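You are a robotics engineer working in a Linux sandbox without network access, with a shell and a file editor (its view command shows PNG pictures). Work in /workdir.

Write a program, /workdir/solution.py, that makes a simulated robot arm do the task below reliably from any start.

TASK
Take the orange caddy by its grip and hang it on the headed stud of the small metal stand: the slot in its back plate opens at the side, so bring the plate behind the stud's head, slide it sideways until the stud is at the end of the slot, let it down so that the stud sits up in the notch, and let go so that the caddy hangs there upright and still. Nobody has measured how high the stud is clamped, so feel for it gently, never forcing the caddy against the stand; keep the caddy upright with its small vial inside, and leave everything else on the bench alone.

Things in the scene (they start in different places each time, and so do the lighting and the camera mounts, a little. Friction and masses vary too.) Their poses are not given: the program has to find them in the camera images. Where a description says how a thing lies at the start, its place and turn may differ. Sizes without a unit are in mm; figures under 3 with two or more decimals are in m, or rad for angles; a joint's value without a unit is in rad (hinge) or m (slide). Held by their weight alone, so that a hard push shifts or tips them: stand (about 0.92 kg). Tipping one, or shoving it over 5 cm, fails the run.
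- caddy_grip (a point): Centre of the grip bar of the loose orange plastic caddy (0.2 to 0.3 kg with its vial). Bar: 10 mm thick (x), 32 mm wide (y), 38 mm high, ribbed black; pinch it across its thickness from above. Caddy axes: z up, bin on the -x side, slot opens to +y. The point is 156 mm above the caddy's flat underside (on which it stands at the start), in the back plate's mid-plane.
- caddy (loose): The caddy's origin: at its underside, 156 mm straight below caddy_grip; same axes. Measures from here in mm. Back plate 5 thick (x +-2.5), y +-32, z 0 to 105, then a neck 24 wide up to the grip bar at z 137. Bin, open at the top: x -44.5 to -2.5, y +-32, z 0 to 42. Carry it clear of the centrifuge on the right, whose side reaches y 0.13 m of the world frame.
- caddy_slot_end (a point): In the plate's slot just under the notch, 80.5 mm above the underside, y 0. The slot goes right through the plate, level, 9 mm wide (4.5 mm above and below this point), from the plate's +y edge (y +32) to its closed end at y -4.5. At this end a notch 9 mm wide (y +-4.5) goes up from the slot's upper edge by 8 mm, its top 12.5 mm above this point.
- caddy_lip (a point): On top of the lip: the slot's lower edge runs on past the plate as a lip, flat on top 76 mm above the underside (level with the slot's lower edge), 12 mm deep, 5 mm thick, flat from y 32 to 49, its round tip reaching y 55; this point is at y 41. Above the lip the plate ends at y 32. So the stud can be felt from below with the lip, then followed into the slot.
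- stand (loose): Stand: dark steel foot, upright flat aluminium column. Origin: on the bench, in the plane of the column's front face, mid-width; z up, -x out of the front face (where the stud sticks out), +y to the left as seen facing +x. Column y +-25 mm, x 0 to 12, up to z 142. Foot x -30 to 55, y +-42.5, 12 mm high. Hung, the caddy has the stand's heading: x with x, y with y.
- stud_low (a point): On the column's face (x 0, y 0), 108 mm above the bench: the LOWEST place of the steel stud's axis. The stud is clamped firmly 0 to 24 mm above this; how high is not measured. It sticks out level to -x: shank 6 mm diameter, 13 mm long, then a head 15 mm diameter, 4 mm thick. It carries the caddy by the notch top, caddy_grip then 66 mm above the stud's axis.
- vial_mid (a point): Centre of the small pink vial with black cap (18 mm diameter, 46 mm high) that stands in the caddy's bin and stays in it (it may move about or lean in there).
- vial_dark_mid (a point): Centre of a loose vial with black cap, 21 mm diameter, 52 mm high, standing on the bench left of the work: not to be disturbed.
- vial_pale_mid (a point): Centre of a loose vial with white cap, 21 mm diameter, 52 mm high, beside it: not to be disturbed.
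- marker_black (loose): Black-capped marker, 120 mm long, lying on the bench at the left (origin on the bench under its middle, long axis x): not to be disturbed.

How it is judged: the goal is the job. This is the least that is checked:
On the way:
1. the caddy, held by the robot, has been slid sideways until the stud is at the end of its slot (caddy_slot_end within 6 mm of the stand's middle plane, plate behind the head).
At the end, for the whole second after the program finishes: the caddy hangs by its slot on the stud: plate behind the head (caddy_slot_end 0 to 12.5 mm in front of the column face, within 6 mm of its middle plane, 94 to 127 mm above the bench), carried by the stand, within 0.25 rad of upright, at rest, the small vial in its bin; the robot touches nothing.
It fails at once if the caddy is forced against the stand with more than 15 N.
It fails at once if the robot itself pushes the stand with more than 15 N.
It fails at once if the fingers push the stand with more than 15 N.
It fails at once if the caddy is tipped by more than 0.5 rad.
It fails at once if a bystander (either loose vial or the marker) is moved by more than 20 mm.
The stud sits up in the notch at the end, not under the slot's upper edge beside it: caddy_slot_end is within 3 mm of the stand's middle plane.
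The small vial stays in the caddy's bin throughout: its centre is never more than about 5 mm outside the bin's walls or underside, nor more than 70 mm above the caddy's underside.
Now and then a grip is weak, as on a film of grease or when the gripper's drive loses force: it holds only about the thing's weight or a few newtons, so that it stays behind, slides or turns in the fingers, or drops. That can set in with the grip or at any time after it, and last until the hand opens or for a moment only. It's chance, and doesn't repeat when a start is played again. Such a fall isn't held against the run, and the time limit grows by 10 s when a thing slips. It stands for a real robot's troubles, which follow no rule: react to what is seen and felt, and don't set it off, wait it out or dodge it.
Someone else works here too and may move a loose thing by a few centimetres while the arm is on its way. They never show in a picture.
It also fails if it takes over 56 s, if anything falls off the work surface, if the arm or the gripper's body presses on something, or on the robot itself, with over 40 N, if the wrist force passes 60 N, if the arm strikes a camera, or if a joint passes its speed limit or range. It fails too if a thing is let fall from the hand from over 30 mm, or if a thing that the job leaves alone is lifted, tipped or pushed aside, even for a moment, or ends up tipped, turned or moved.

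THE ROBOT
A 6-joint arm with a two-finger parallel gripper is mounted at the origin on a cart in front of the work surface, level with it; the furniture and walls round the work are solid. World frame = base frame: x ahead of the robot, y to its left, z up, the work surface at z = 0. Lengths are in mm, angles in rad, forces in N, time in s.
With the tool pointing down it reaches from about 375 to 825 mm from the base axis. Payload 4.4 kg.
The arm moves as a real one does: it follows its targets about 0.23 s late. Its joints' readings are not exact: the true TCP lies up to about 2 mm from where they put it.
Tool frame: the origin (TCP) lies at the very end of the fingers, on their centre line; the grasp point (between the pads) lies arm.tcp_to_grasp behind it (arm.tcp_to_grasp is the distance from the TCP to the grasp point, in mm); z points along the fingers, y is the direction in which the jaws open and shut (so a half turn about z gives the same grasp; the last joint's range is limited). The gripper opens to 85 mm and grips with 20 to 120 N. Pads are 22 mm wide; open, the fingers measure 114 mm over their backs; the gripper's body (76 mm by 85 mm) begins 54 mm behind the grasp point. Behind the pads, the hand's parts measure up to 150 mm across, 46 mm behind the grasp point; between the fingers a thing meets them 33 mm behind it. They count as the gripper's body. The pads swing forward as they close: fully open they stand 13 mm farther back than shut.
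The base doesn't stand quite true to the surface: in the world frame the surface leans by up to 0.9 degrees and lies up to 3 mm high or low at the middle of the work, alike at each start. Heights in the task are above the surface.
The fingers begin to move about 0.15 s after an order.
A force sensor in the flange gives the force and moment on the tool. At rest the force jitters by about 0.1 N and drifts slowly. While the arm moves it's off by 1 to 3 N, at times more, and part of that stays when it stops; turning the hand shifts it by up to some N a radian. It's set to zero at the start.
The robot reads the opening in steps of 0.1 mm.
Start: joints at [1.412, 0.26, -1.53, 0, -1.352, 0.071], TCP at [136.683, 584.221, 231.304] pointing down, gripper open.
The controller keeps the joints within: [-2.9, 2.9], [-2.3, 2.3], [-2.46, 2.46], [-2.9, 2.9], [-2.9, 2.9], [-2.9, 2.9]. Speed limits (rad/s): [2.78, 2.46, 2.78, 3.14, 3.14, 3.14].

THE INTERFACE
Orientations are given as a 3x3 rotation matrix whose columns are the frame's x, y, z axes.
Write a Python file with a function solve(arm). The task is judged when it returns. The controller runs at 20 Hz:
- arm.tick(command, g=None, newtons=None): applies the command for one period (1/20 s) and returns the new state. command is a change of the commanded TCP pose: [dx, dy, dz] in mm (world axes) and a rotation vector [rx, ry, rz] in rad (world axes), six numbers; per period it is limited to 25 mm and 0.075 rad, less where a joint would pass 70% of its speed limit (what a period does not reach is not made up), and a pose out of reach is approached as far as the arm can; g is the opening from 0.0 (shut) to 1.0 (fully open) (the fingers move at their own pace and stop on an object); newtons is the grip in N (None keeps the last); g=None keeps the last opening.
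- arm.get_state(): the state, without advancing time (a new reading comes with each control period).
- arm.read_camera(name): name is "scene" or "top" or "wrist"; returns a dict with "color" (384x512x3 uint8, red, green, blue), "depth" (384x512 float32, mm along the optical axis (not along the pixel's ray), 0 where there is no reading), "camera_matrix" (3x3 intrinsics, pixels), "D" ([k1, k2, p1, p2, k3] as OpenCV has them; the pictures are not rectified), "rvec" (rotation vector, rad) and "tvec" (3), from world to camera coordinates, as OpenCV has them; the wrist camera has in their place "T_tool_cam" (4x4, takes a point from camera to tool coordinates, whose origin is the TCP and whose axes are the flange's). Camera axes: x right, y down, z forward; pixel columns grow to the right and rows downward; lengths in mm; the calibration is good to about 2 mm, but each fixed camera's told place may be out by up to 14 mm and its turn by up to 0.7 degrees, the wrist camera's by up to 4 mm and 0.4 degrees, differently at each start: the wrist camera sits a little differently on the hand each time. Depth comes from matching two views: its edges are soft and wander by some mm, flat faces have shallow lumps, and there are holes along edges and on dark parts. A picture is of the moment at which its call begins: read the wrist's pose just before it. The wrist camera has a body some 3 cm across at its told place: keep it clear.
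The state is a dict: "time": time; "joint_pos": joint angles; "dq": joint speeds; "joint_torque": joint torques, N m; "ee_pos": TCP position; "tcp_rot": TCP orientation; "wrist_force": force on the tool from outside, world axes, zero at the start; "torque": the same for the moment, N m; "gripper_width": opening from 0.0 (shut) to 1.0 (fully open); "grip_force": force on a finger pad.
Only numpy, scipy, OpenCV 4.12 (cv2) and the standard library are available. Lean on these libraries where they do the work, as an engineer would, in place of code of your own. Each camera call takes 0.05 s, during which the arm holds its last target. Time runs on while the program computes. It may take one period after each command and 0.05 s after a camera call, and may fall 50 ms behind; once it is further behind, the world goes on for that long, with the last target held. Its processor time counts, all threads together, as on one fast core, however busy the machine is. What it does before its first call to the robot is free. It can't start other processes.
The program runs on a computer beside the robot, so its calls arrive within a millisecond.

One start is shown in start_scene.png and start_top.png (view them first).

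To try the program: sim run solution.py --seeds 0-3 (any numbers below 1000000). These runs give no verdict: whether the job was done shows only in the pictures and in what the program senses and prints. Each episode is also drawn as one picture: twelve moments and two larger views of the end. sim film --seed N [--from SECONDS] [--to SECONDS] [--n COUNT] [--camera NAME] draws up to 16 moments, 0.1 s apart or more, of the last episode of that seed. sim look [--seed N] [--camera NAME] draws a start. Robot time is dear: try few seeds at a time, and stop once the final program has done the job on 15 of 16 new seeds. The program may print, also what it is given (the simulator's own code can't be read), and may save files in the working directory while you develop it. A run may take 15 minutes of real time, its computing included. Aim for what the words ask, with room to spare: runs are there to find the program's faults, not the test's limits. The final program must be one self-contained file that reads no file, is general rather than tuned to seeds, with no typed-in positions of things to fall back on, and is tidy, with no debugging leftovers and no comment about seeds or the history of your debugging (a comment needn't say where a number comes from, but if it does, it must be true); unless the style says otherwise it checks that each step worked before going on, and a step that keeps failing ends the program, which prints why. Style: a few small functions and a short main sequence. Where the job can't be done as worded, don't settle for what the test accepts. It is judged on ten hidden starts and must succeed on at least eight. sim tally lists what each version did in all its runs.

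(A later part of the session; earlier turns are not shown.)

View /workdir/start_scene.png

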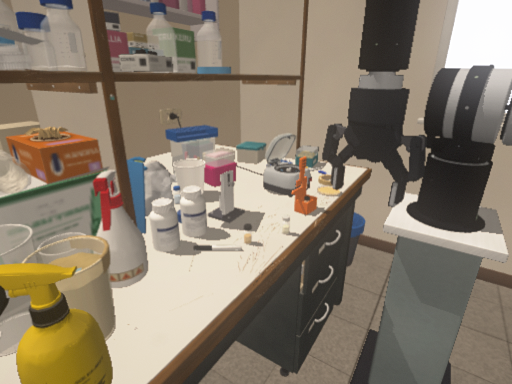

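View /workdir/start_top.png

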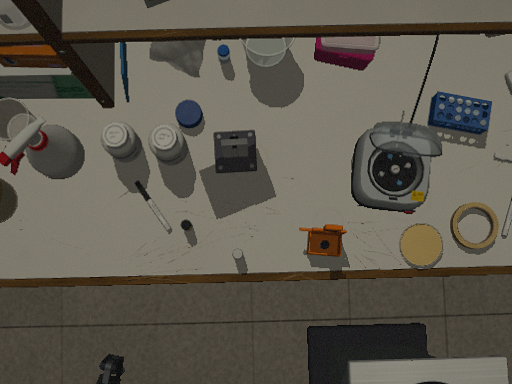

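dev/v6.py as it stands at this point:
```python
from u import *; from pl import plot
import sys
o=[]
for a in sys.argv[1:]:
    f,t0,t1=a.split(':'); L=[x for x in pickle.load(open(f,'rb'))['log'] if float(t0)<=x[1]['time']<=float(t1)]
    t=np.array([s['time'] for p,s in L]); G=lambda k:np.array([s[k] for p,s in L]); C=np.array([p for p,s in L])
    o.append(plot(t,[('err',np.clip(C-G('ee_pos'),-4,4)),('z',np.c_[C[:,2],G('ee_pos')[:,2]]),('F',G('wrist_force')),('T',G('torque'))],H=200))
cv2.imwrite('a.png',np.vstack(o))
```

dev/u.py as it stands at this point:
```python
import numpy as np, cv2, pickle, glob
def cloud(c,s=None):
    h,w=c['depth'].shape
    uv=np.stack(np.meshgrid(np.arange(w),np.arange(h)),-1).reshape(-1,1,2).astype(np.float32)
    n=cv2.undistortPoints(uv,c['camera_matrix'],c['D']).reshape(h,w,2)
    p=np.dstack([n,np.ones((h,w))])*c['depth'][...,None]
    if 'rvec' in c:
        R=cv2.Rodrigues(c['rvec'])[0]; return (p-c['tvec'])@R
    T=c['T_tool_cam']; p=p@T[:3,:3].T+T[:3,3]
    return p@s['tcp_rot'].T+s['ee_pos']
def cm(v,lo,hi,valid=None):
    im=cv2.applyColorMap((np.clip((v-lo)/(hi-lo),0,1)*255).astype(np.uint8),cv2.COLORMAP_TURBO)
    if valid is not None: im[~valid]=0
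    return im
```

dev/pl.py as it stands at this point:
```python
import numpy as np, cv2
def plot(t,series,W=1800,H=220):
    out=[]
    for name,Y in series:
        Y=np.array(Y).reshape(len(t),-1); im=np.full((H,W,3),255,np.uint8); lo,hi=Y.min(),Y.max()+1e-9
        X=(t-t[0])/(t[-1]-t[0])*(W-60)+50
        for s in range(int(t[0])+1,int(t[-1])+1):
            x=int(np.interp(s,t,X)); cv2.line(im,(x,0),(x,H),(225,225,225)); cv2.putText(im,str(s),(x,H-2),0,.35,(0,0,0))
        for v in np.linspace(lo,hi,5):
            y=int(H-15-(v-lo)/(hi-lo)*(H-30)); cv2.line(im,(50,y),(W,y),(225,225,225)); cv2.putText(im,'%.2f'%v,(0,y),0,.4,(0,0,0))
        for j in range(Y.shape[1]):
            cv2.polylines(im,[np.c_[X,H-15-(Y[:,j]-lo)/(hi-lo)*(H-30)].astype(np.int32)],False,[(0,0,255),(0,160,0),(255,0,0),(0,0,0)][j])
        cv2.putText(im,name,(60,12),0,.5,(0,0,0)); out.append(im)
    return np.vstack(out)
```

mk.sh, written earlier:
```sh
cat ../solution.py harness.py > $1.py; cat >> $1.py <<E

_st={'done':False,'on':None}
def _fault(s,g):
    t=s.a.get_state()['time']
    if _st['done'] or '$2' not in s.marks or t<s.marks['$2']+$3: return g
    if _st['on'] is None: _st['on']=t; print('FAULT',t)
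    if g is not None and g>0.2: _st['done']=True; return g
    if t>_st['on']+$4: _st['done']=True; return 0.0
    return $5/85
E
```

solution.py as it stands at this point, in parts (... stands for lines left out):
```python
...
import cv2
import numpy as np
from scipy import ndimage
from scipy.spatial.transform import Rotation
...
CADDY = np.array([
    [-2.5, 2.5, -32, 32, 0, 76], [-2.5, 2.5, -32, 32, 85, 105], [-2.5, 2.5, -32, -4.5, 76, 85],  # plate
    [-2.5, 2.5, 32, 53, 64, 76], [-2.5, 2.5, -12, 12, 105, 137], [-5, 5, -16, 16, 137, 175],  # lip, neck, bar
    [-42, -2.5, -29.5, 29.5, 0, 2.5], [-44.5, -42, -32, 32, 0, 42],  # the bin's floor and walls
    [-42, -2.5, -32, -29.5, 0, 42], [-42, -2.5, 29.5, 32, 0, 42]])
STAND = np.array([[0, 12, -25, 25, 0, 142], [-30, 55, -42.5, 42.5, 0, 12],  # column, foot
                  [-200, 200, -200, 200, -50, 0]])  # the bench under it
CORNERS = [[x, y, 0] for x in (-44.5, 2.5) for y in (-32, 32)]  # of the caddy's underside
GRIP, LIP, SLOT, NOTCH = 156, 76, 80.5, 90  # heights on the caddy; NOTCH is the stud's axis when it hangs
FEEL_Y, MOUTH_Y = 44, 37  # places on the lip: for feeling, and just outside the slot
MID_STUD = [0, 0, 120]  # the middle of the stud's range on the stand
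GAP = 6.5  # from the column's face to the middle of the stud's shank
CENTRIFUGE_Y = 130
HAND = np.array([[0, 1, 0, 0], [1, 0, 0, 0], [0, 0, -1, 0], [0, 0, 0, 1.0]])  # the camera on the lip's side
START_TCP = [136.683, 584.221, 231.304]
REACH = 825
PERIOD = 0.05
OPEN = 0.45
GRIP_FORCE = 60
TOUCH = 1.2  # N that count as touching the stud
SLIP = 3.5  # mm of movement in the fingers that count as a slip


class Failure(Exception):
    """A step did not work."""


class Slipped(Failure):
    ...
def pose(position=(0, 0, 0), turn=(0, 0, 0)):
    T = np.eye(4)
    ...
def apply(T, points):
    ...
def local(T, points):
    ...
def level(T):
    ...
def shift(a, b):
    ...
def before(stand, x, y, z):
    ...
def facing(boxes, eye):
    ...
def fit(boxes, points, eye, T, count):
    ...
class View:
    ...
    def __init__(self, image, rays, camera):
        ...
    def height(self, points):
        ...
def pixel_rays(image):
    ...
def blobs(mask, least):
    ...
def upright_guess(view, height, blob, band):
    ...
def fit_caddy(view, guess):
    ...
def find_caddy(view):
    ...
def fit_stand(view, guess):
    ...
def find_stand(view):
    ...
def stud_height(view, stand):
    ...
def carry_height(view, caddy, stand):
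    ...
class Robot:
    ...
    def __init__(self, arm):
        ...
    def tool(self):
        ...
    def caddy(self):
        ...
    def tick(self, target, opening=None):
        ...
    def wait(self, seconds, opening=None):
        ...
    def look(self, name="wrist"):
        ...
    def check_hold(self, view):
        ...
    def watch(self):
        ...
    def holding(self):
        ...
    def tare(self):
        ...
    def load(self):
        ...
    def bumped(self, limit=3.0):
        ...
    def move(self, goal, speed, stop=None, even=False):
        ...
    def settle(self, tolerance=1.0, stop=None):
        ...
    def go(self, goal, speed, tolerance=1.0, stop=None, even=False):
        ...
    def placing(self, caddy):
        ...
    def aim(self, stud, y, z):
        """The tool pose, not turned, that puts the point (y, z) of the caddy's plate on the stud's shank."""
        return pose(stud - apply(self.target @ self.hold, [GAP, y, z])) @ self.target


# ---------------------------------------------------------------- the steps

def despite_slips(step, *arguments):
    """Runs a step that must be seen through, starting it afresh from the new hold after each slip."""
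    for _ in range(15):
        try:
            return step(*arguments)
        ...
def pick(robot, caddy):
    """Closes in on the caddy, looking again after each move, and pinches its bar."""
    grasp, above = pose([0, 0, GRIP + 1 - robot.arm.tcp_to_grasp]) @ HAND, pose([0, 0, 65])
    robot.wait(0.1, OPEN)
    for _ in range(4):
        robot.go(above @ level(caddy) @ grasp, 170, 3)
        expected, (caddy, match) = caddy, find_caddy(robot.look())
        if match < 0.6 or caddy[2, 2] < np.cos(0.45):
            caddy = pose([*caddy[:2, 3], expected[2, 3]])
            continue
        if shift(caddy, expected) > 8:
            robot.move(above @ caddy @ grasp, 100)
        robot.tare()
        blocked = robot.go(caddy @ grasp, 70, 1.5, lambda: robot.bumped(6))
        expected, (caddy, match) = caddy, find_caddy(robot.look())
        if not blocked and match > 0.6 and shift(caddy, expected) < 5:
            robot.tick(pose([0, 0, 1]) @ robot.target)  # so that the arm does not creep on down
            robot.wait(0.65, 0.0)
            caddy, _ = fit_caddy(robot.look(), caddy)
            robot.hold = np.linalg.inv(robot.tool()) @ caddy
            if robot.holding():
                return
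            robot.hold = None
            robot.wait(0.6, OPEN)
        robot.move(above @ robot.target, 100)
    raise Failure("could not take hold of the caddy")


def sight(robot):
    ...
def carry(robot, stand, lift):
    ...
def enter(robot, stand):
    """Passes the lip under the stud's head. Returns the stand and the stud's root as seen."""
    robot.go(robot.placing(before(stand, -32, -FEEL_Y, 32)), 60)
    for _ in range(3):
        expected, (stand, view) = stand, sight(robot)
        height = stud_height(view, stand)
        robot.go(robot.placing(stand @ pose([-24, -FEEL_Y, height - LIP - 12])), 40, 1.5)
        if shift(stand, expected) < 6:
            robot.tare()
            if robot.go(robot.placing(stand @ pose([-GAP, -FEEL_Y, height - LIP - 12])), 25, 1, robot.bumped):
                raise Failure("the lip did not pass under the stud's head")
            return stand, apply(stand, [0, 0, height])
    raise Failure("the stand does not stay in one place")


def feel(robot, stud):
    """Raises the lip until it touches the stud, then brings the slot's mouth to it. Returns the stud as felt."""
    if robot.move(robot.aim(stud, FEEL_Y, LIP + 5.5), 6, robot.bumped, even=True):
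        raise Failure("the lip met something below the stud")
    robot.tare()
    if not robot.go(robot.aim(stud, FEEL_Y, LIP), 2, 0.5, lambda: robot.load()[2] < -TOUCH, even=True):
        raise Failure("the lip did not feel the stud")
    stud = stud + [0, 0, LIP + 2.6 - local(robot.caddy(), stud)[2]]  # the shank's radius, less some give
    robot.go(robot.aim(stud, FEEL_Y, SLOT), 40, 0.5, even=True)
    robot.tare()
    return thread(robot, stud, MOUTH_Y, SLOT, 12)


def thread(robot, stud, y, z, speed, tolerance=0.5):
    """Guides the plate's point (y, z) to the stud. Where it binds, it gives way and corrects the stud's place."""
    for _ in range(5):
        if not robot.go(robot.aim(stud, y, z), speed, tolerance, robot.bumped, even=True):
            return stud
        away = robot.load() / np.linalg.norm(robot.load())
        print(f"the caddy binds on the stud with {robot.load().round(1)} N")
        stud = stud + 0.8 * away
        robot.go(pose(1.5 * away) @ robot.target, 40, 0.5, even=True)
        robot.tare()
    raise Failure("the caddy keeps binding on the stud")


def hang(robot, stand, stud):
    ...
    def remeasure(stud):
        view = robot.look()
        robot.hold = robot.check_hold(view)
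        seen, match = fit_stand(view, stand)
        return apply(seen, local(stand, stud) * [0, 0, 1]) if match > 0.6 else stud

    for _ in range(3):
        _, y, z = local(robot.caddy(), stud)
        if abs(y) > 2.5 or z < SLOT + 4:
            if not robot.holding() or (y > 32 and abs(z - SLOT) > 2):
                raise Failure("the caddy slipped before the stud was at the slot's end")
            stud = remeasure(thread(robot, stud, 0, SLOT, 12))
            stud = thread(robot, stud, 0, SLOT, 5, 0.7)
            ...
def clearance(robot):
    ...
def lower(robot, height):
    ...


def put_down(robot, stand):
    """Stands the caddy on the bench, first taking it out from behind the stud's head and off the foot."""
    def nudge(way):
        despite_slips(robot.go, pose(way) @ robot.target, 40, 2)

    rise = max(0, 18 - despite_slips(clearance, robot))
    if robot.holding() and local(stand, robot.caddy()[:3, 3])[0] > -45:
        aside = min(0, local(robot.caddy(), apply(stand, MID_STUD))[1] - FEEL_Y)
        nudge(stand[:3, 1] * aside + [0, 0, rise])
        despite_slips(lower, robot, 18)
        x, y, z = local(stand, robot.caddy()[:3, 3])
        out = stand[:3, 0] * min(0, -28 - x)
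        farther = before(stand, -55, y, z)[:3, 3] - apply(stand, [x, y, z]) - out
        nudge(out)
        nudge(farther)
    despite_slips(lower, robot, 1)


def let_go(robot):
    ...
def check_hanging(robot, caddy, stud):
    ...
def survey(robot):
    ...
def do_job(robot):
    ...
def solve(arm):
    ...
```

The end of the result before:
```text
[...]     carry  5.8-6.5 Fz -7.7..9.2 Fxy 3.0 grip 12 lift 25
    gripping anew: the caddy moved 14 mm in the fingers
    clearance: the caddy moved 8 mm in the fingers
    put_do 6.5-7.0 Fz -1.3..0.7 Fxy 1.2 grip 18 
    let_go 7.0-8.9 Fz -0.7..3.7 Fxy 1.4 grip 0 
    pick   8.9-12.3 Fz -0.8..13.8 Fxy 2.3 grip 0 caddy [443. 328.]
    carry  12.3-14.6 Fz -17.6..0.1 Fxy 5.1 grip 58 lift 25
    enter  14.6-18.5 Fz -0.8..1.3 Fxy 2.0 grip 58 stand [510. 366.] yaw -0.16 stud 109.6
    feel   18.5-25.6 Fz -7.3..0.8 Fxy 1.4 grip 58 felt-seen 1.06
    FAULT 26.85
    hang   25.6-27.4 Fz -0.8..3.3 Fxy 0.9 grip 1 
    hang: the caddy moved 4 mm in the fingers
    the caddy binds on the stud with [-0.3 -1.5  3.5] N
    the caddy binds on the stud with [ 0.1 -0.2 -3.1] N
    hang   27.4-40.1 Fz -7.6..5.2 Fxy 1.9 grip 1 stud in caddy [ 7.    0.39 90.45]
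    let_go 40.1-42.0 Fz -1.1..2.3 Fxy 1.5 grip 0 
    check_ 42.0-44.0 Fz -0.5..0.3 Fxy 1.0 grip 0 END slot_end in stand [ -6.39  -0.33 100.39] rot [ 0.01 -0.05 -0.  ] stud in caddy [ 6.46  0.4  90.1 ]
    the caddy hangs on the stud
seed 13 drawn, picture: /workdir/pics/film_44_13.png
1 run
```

```bash
cd /workdir/dev; python3 v6.py r_14943048993.pkl:13:23 r_15008821760.pkl:18:34; cd ..; sim film --seed 17 --from 13.6 --to 23 --n 16 --camera wrist
```

View /workdir/dev/a.png

View /workdir/pics/part_3_17.png

```text
picture: /workdir/pics/part_3_17.png
```

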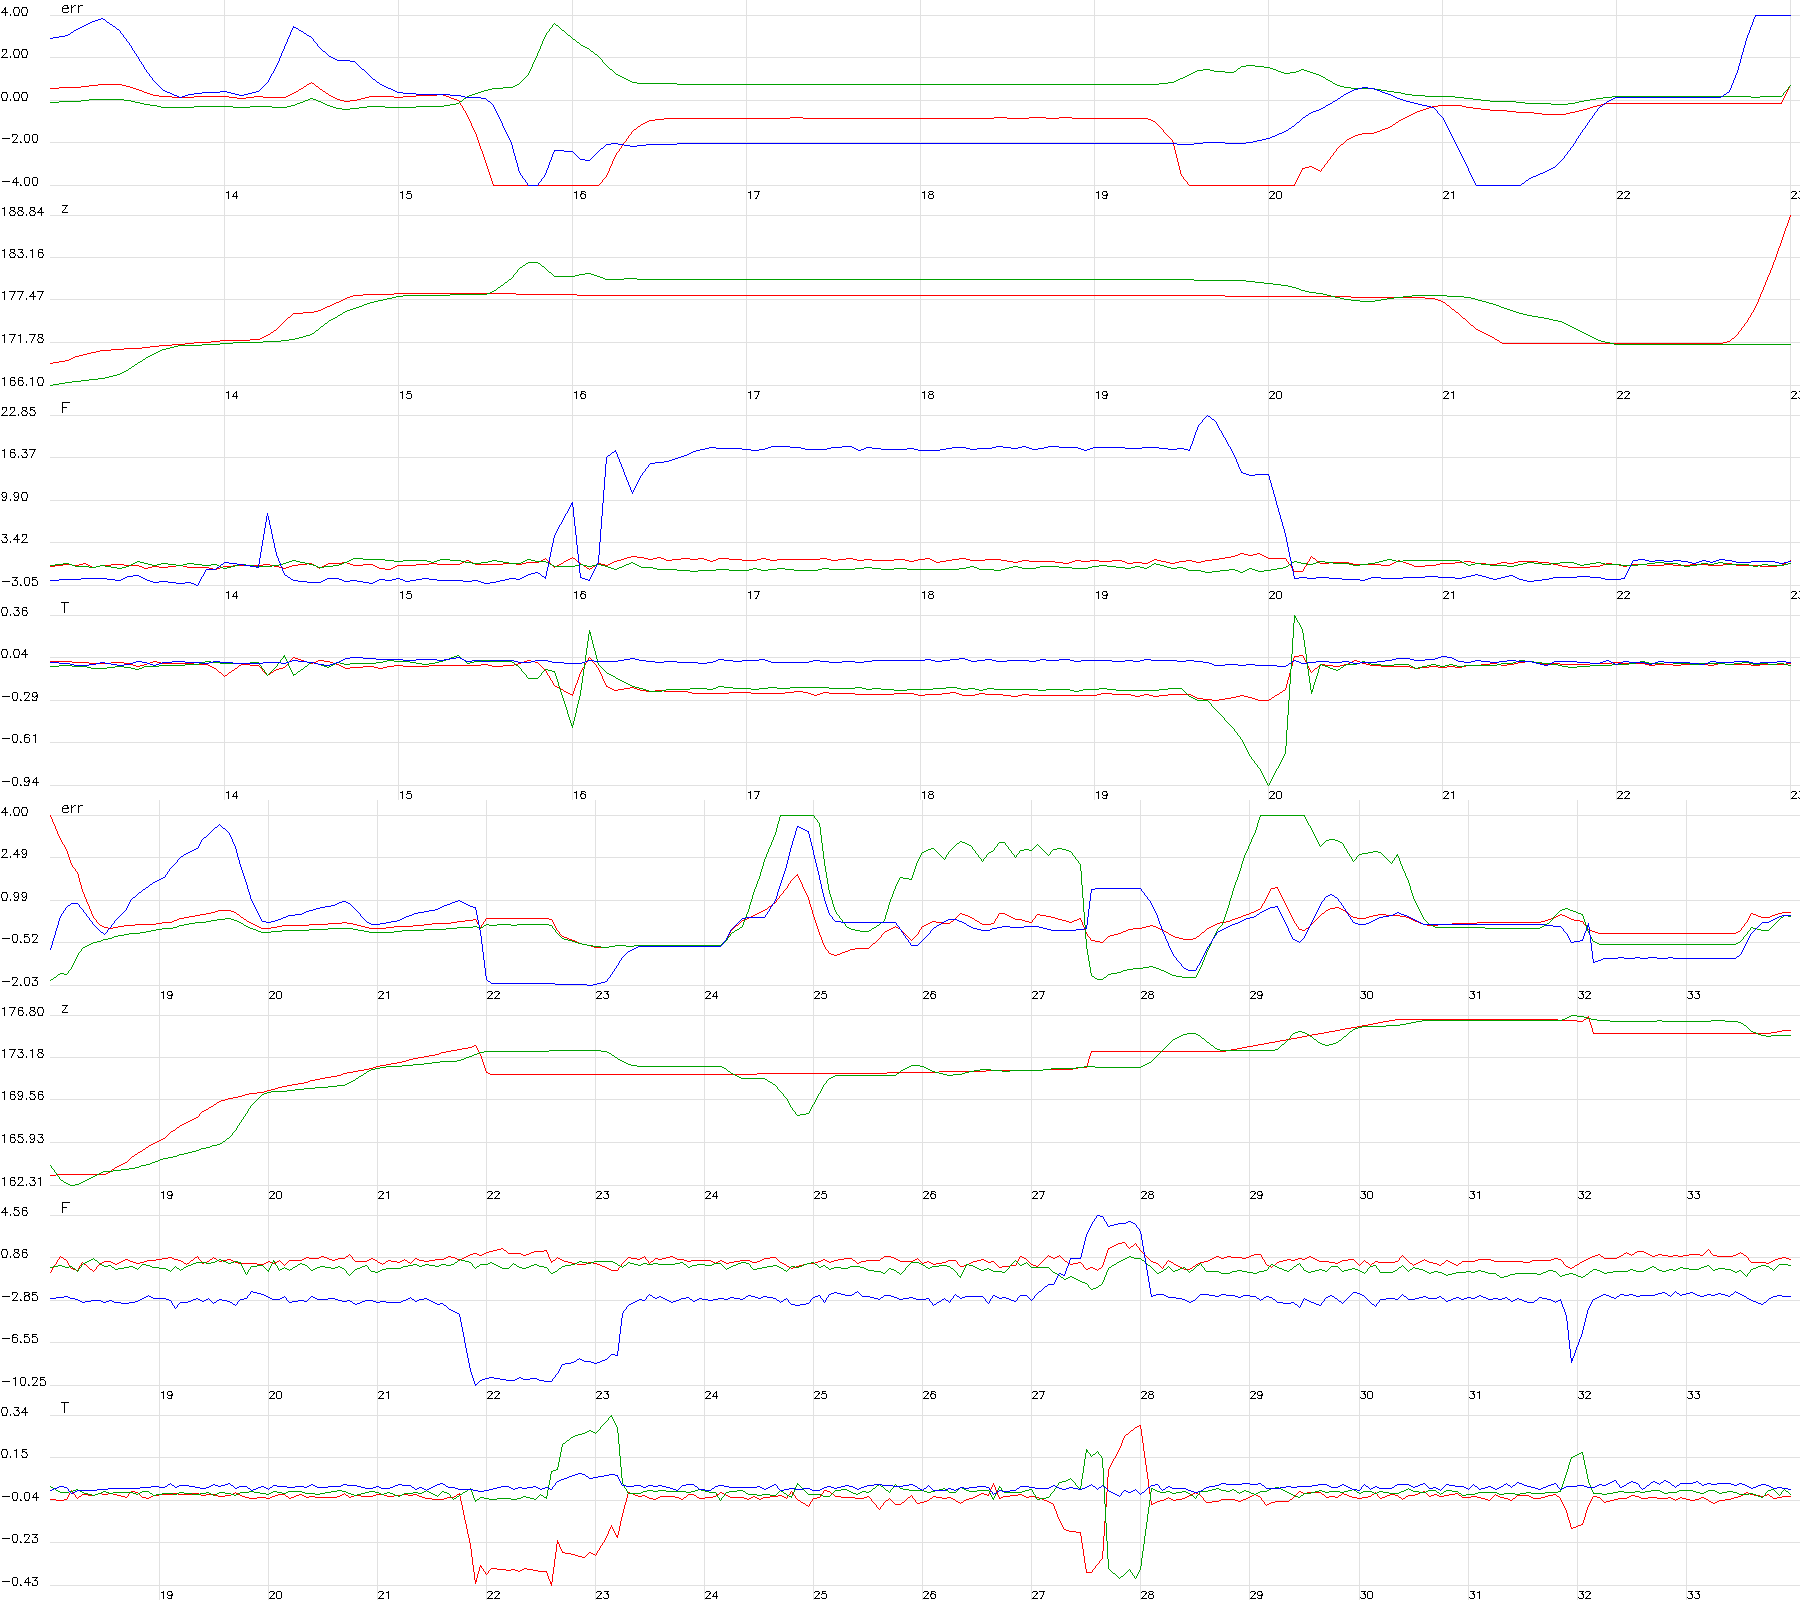

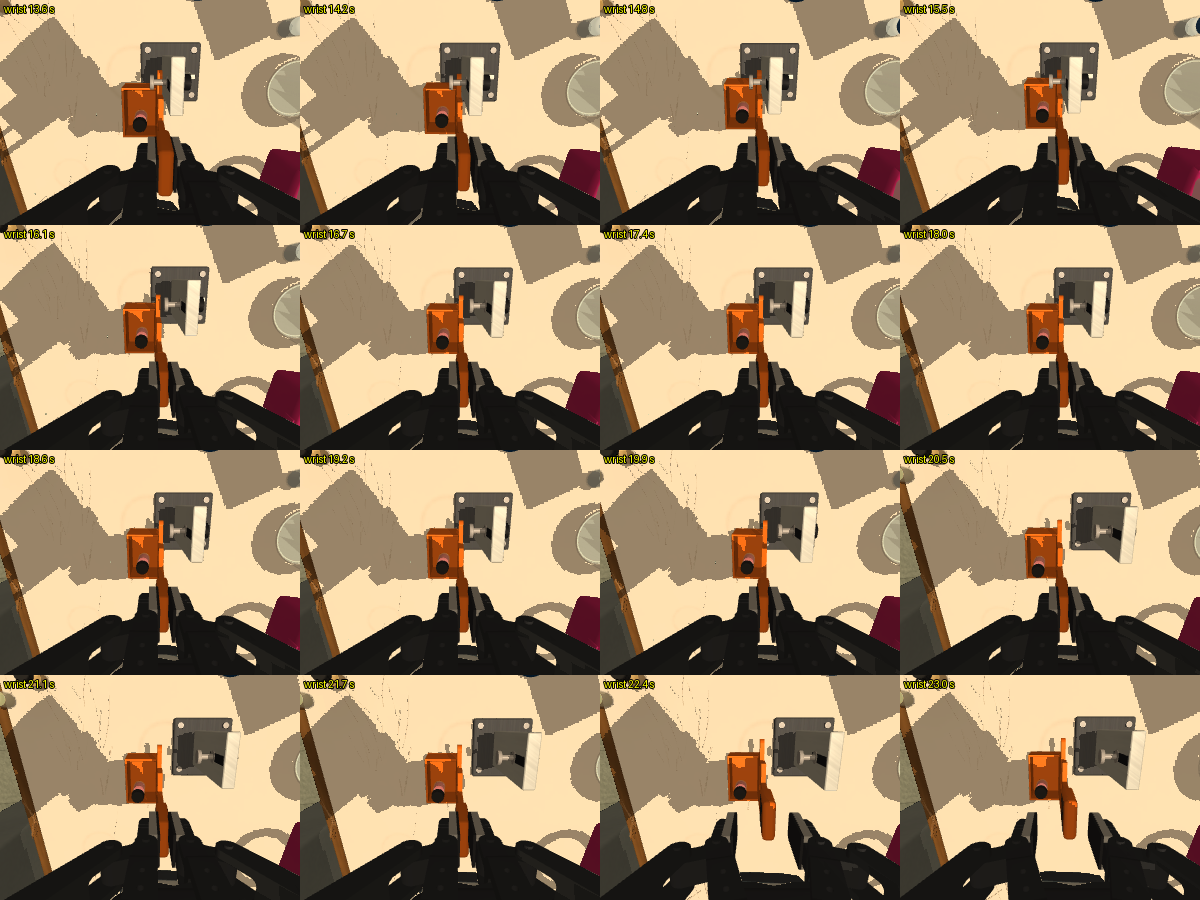

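```bash
cd /workdir; python3 - <<'E'
t=open('solution.py').read()
def rep(a,b):
    global t
    assert t.count(a)==1,a
    t=t.replace(a,b)
rep('''[GAP, y, z])) @ self.target
''','''[GAP, y, z])) @ self.target

    def below(self, stud, depth):
        """The tool pose with the lip this far under the stud, on a slanting line that leaves the shoulder still.

        The shoulder joint moves in jerks at a creeping pace.
        """
        q, outward = self.state["joint_pos"], self.state["ee_pos"][:2] / np.linalg.norm(self.state["ee_pos"][:2])
        return pose(-depth * np.r_[-outward / np.tan(q[1] - q[2]), 1]) @ self.aim(stud, FEEL_Y, LIP + 3)
''')
rep('''            robot.tare()
            if robot.go(robot.placing(stand @ pose([-GAP, -FEEL_Y, height - LIP - 12])), 25, 1, robot.bumped):
                raise Failure("the lip did not pass under the stud's head")
            return stand, apply(stand, [0, 0, height])
''','''            stud = apply(stand, [0, 0, height])
            robot.tare()
            if robot.go(robot.below(stud, 9), 25, 1, robot.bumped):
                raise Failure("the lip did not pass under the stud's head")
            return stand, stud
''')
rep("robot.move(robot.aim(stud, FEEL_Y, LIP + 5.5), 6,","robot.move(robot.below(stud, 2.5), 6,")
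rep("robot.go(robot.aim(stud, FEEL_Y, LIP), 2, 0.5,","robot.go(robot.below(stud, -3), 2, 0.5,")
rep('''    stud = stud + [0, 0, LIP + 2.6 - local(robot.caddy(), stud)[2]]  # the shank's radius, less some give
''','''    give = (robot.zero - robot.forces[-1])[2] / LIP_STIFFNESS
    stud = stud + [0, 0, LIP + 3 - give - local(robot.caddy(), stud)[2]]
''')
rep("SLIP = 3.5","LIP_STIFFNESS = 7  # N per mm that the lip yields with the caddy in the hand\nSLIP = 3.5")
rep("rise = max(0, 18 - ","rise = max(0, 16 - ")
rep("despite_slips(lower, robot, 18)","despite_slips(lower, robot, 16)")
rep('''        nudge(out)
        nudge(farther)
''','''        nudge(out + [0, 0, 4])  # rising, in case the caddy rests on the foot
        nudge(farther + [0, 0, 3])
''')
rep("despite_slips(robot.go, pose(way) @ robot.target, 40, 2)","despite_slips(robot.go, pose(way) @ robot.target, 30, 3)")
open('solution.py','w').write(t)
E
cd dev; rm r_*; cat ../solution.py harness.py > run.py; sh mk.sh f2 feel 1.5 0.25 10.0; cd ..
sim run dev/f2.py --seeds 17; sim run dev/run.py --seeds 20-23
```

```text
seed 17: ran (47.85 s)
  peaks (forces smoothed over 0.04 s; joint_speed as a share of its limit): {'wrist_N': 8.4, 'joint_speed': 0.2}
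  printed:
    /workdir/dev/r_15120939584.pkl
    pick   0.1-5.7 Fz -0.6..2.2 Fxy 1.5 grip 0 caddy [374. 321.]
    carry  5.7-8.3 Fz -5.0..0.2 Fxy 2.4 grip 59 lift 25
    enter  8.3-12.1 Fz -0.8..0.9 Fxy 1.5 grip 59 stand [601. 352.] yaw -0.11 stud 110.1
    FAULT 13.6
    feel   12.1-14.1 Fz -0.5..2.2 Fxy 1.4 grip 0 
    gripping anew: the caddy moved 18 mm in the fingers
    put_do 14.1-18.4 Fz -2.8..4.5 Fxy 2.0 grip 59 
    let_go 18.4-20.3 Fz -0.4..3.3 Fxy 1.6 grip 0 
    pick   20.3-23.5 Fz -0.4..8.5 Fxy 1.0 grip 0 caddy [543. 312.]
    carry  23.5-25.8 Fz -11.6..0.6 Fxy 1.9 grip 58 lift 25
    enter  25.8-29.1 Fz -0.8..0.9 Fxy 1.2 grip 58 stand [601. 352.] yaw -0.11 stud 110.1
    feel   29.1-35.4 Fz -3.8..1.1 Fxy 1.5 grip 58 felt-seen 0.07
    hang   35.4-42.8 Fz -0.9..2.2 Fxy 1.3 grip 59 stud in caddy [ 6.17  0.35 89.94]
    let_go 42.8-44.6 Fz -1.0..1.5 Fxy 1.3 grip 0 
    check_ 44.6-46.5 Fz -0.5..0.5 Fxy 0.7 grip 0 END slot_end in stand [ -6.03  -0.08 100.46] rot [ 0.01 -0.05  0.01] stud in caddy [ 6.02  0.16 89.91]
    the caddy hangs on the stud
seed 17 drawn, picture: /workdir/pics/film_45_17.png
1 run
seed 20: ran (33.75 s, 0.05 s of it while the program computed)
  peaks (forces smoothed over 0.04 s; joint_speed as a share of its limit): {'wrist_N': 11.67, 'joint_speed': 0.25}; upsets: ['stand was moved 26 mm at 3.0 s']
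  printed:
    /workdir/dev/r_15175489106.pkl
    pick   0.1-6.3 Fz -0.8..11.7 Fxy 3.2 grip 0 caddy [445. 227.]
    carry  6.3-8.8 Fz -14.2..0.6 Fxy 2.7 grip 58 lift 25
    enter  8.8-12.3 Fz -0.4..0.9 Fxy 1.3 grip 58 stand [579. 281.] yaw -0.01 stud 115.0
    feel   12.3-19.9 Fz -4.2..0.7 Fxy 1.6 grip 58 felt-seen 0.52
    the caddy binds on the stud with [ 0.2 -0.7 -3.3] N
    hang   19.9-28.6 Fz -3.3..3.3 Fxy 1.5 grip 58 stud in caddy [ 6.56  0.1  89.82]
    let_go 28.6-30.4 Fz -1.2..2.0 Fxy 1.4 grip 0 
    check_ 30.4-32.4 Fz -0.5..0.8 Fxy 0.8 grip 0 END slot_end in stand [ -5.92   0.11 105.68] rot [ 0.   -0.05  0.  ] stud in caddy [ 6.43  0.4  89.44]
    the caddy hangs on the stud
seed 21: ran (37.45 s, 0.05 s of it while the program computed)
  peaks (forces smoothed over 0.04 s; joint_speed as a share of its limit): {'wrist_N': 13.08, 'joint_speed': 0.15}
  printed:
    /workdir/dev/r_15175417810.pkl
    pick   0.1-6.2 Fz -1.3..12.0 Fxy 1.5 grip 0 caddy [528. 341.]
    carry  6.2-6.9 Fz -12.9..0.7 Fxy 1.5 grip 10 lift 25
    gripping anew: the caddy moved 14 mm in the fingers
    clearance: the caddy moved 9 mm in the fingers
    put_do 6.9-7.4 Fz -2.1..0.4 Fxy 1.4 grip 13 
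    let_go 7.4-9.2 Fz -0.9..3.1 Fxy 1.1 grip 0 
    pick   9.2-12.6 Fz -0.8..12.9 Fxy 3.0 grip 0 caddy [528. 340.]
    carry  12.6-14.8 Fz -16.2..0.2 Fxy 3.0 grip 20 lift 25
    enter  14.8-18.3 Fz -0.7..1.1 Fxy 1.2 grip 64 stand [591. 278.] yaw -0.26 stud 131.5
    feel   18.3-24.6 Fz -5.5..0.6 Fxy 1.0 grip 63 felt-seen 0.19
    hang   24.6-32.3 Fz -0.7..3.1 Fxy 1.4 grip 64 stud in caddy [ 6.37  0.13 90.17]
    let_go 32.3-34.1 Fz -1.5..2.2 Fxy 1.4 grip 0 
    check_ 34.1-36.1 Fz -0.8..0.2 Fxy 1.0 grip 0 END slot_end in stand [ -5.9  -0.1 122. ] rot [-0.01 -0.04  0.01] stud in caddy [ 5.91  0.24 89.7 ]
    the caddy hangs on the stud
seed 22: ran (31.3 s)
  peaks (forces smoothed over 0.04 s; joint_speed as a share of its limit): {'wrist_N': 12.78, 'joint_speed': 0.22}
  printed:
    /workdir/dev/r_15175600382.pkl
    pick   0.1-5.6 Fz -1.2..13.3 Fxy 1.7 grip 0 caddy [458. 307.]
    carry  5.6-7.9 Fz -15.7..0.3 Fxy 2.7 grip 58 lift 25
    enter  7.9-11.2 Fz -0.9..0.6 Fxy 1.3 grip 58 stand [582. 270.] yaw 0.06 stud 119.1
    feel   11.2-18.9 Fz -4.5..0.4 Fxy 1.0 grip 58 felt-seen 0.38
    hang   18.9-26.2 Fz -4.5..3.4 Fxy 1.7 grip 58 stud in caddy [ 6.79 -0.21 89.97]
    let_go 26.2-28.1 Fz -0.8..2.6 Fxy 1.3 grip 0 
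    check_ 28.1-30.0 Fz -0.2..0.8 Fxy 1.1 grip 0 END slot_end in stand [ -5.88   0.12 109.9 ] rot [-0.   -0.05 -0.01] stud in caddy [ 6.54 -0.15 89.61]
    the caddy hangs on the stud
seed 23: ran (33.11 s, 0.06 s of it while the program computed)
  peaks (forces smoothed over 0.04 s; joint_speed as a share of its limit): {'wrist_N': 17.75, 'joint_speed': 0.16}; upsets: ['stand was moved 27 mm at 2.7 s']
  printed:
    /workdir/dev/r_15175556073.pkl
    pick   0.1-6.4 Fz -1.0..18.4 Fxy 2.1 grip 0 caddy [507. 246.]
    carry  6.4-9.4 Fz -20.9..3.6 Fxy 6.7 grip 58 lift 25
    enter  9.4-13.2 Fz -1.0..1.0 Fxy 1.1 grip 58 stand [636. 367.] yaw -0.25 stud 109.1
    feel   13.2-20.1 Fz -5.5..0.8 Fxy 1.3 grip 58 felt-seen 0.39
    hang   20.1-27.9 Fz -0.8..2.0 Fxy 1.1 grip 59 stud in caddy [ 6.69  0.06 90.35]
    let_go 27.9-29.8 Fz -0.7..1.4 Fxy 1.4 grip 0 
    check_ 29.8-31.8 Fz -0.2..0.6 Fxy 1.1 grip 0 END slot_end in stand [-5.98  0.   99.86] rot [-0.01 -0.04  0.  ] stud in caddy [ 6.27  0.26 90.05]
    the caddy hangs on the stud
seed 20 drawn, picture: /workdir/pics/film_49_20.png
seed 21 drawn, picture: /workdir/pics/film_49_21.png
seed 22 drawn, picture: /workdir/pics/film_49_22.png
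seed 23 drawn, picture: /workdir/pics/film_49_23.png
4 run
```

```bash
cd /workdir/dev; python3 v6.py r_15175489106.pkl:11:25 r_15175600382.pkl:10:24; cat > v7.py <<'E'
from u import *; from pl import plot
import sys
o=[]
for a in sys.argv[1:]:
    f,t0,t1=a.split(':'); L=[x for x in pickle.load(open(f,'rb'))['log'] if float(t0)<=x[1]['time']<=float(t1)]
    t=np.array([s['time'] for p,s in L]); G=lambda k:np.array([s[k] for p,s in L]); C=np.array([p for p,s in L]); tau=G('joint_torque')[:,[0,1,2,4]]
    o.append(plot(t,[('err',np.clip(C-G('ee_pos'),-4,4)),('dq',np.clip(G('dq')[:,[0,1,2,4]]*1e3,-20,20)),('tau',tau-tau[0]),('F',G('wrist_force'))],H=200))
cv2.imwrite('a.png',np.vstack(o))
E
python3 v7.py r_15175489106.pkl:11.5:25 r_15175600382.pkl:10.5:24
```

View /workdir/dev/a.png

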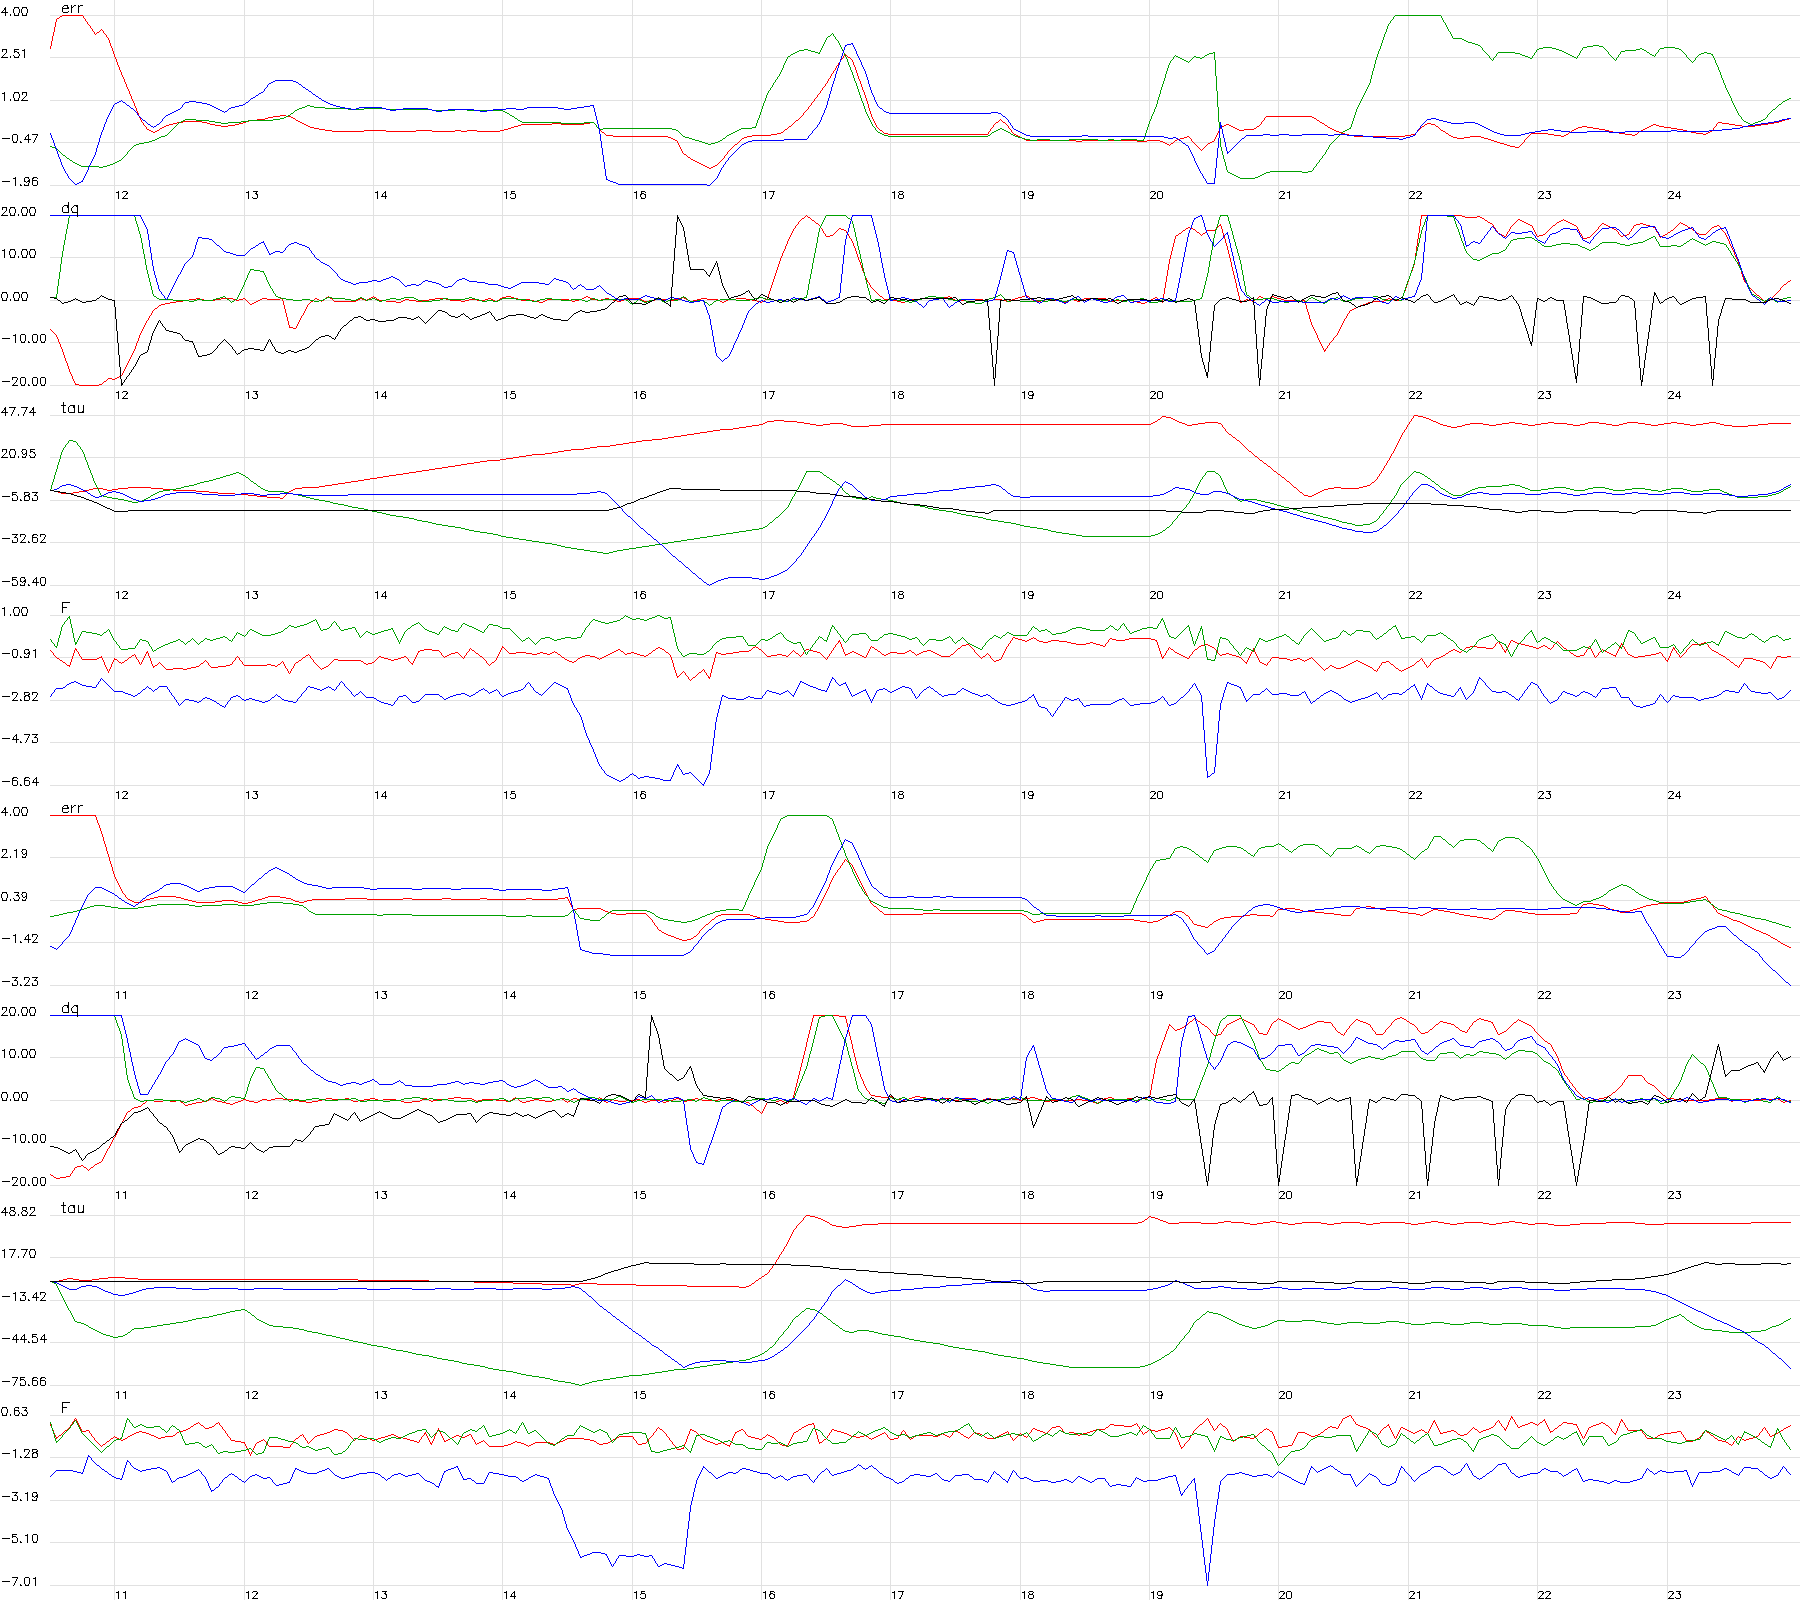

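```bash
cd /workdir; python3 - <<'E'
t=open('solution.py').read()
def rep(a,b):
    global t
    assert t.count(a)==1,a
    t=t.replace(a,b)
rep("return thread(robot, stud, MOUTH_Y, SLOT, 12)","return thread(robot, stud, MOUTH_Y, SLOT, 7, 1.1)  # the joints reverse before the slot is entered")
rep("robot.below(stud, -3), 2, 0.5,","robot.below(stud, -3), 1.5, 0.5,")
rep("robot.go(robot.aim(stud, FEEL_Y, SLOT), 40, 0.5, even=True)","robot.go(robot.aim(stud, FEEL_Y, SLOT), 40, 0.8, even=True)")
rep("remeasure(thread(robot, stud, 0, SLOT, 12))","remeasure(thread(robot, stud, 0, SLOT, 10))")
rep("speed, tolerance=0.5):","speed, tolerance=0.8):")
rep("thread(robot, stud, 0, SLOT, 5, 0.7)","thread(robot, stud, 0, SLOT, 5)")
open('solution.py','w').write(t)
E
cd dev; rm r_*; cat ../solution.py harness.py > run.py; cd ..; sim run dev/run.py --seeds 24-27 | grep -v "drawn\|let_go\|pick "
```

```text
seed 24: ran (31.4 s, 0.05 s of it while the program computed)
  peaks (forces smoothed over 0.04 s; joint_speed as a share of its limit): {'wrist_N': 6.41, 'joint_speed': 0.17}; upsets: ['stand was moved 35 mm at 2.4 s']
  printed:
    /workdir/dev/r_15261212537.pkl
    carry  5.9-8.4 Fz -0.8..1.0 Fxy 1.3 grip 60 lift 25
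    enter  8.4-12.0 Fz -1.3..0.8 Fxy 1.2 grip 60 stand [525. 281.] yaw -0.03 stud 130.3
    feel   12.0-18.4 Fz -4.5..0.5 Fxy 1.5 grip 59 felt-seen 0.53
    hang   18.4-26.2 Fz -0.8..4.3 Fxy 1.1 grip 60 stud in caddy [ 6.4  -0.11 90.41]
    check_ 28.1-30.1 Fz -0.8..0.6 Fxy 1.2 grip 0 END slot_end in stand [ -6.47   0.41 120.96] rot [ 0.   -0.05  0.02] stud in caddy [ 6.81 -0.55 90.02]
    the caddy hangs on the stud
seed 25: ran (35.4 s)
  peaks (forces smoothed over 0.04 s; joint_speed as a share of its limit): {'wrist_N': 9.21, 'joint_speed': 0.21}
  printed:
    /workdir/dev/r_15261098904.pkl
    carry  6.2-8.7 Fz -0.9..1.0 Fxy 1.6 grip 60 lift 25
    enter  8.7-12.1 Fz -1.0..0.9 Fxy 1.3 grip 60 stand [557. 356.] yaw -0.10 stud 116.3
    the caddy binds on the stud with [0.6 0.4 3. ] N
    the caddy binds on the stud with [ 0.2  0.1 -7.2] N
    feel   12.1-22.1 Fz -7.0..0.8 Fxy 1.4 grip 58 felt-seen 0.49
    hang   22.1-30.3 Fz -0.6..3.2 Fxy 1.0 grip 60 stud in caddy [ 6.33 -0.04 90.37]
    check_ 32.1-34.1 Fz -0.4..0.6 Fxy 1.0 grip 0 END slot_end in stand [ -6.32   0.39 106.89] rot [ 0.01 -0.05  0.01] stud in caddy [ 6.97 -0.28 90.06]
    the caddy hangs on the stud
seed 26: ran (60.6 s, 0.05 s of it while the program computed)
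  peaks (forces smoothed over 0.04 s; joint_speed as a share of its limit): {'wrist_N': 7.45, 'joint_speed': 0.22}
  printed:
    /workdir/dev/r_15260916419.pkl
    carry  5.9-6.5 Fz -1.1..2.8 Fxy 1.0 grip 17 lift 25
    gripping anew: the caddy moved 4 mm in the fingers
    put_do 6.5-8.0 Fz -1.9..2.2 Fxy 0.8 grip 64 
    carry  13.0-15.7 Fz -1.3..2.7 Fxy 1.6 grip 48 lift 25
    enter  15.7-19.4 Fz -1.7..0.6 Fxy 1.0 grip 48 stand [615. 269.] yaw 0.08 stud 130.9
    feel   19.4-24.6 Fz -1.0..0.4 Fxy 1.2 grip 47 
    gripping anew: the lip did not feel the stud
    put_do 24.6-30.4 Fz -0.6..7.3 Fxy 2.3 grip 47 
    carry  35.4-37.6 Fz -1.2..0.5 Fxy 1.5 grip 60 lift 25
    enter  37.6-41.1 Fz -1.2..0.2 Fxy 1.2 grip 60 stand [616. 269.] yaw 0.09 stud 130.9
    feel   41.1-47.5 Fz -3.4..0.3 Fxy 1.2 grip 59 felt-seen 0.49
    hang   47.5-55.5 Fz -0.7..10.1 Fxy 1.7 grip 60 stud in caddy [ 6.5  -0.39 90.87]
    check_ 57.3-59.2 Fz -0.7..0.4 Fxy 0.9 grip 0 END slot_end in stand [ -5.82   0.49 121.51] rot [-0.   -0.05 -0.  ] stud in caddy [ 6.77 -0.26 90.32]
    the caddy hangs on the stud
seed 27: ran (49.0 s)
  peaks (forces smoothed over 0.04 s; joint_speed as a share of its limit): {'wrist_N': 12.14, 'joint_speed': 0.17}; upsets: ['stand was moved 32 mm at 2.5 s']
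  printed:
    /workdir/dev/r_15260936932.pkl
    carry  6.8-10.3 Fz -15.0..1.8 Fxy 2.3 grip 58 lift 25
    enter  10.3-12.6 Fz -2.3..1.0 Fxy 1.0 grip 27 
    gripping anew: the caddy moved 6 mm in the fingers
    put_do 12.6-17.8 Fz -2.5..1.5 Fxy 1.6 grip 63 
    carry  22.8-25.1 Fz -7.4..8.1 Fxy 1.1 grip 58 lift 25
    enter  25.1-28.6 Fz -0.9..0.4 Fxy 1.1 grip 58 stand [552. 379.] yaw -0.12 stud 128.4
    feel   28.6-35.3 Fz -1.2..0.9 Fxy 1.0 grip 58 felt-seen 1.44
    hang   35.3-43.9 Fz -1.7..0.8 Fxy 1.1 grip 58 stud in caddy [ 6.37  0.41 90.82]
    check_ 45.8-47.7 Fz -0.3..0.5 Fxy 0.8 grip 0 END slot_end in stand [ -6.24  -0.63 119.11] rot [-0.02 -0.04 -0.01] stud in caddy [ 6.26  0.6  90.72]
    the caddy hangs on the stud
4 run
```

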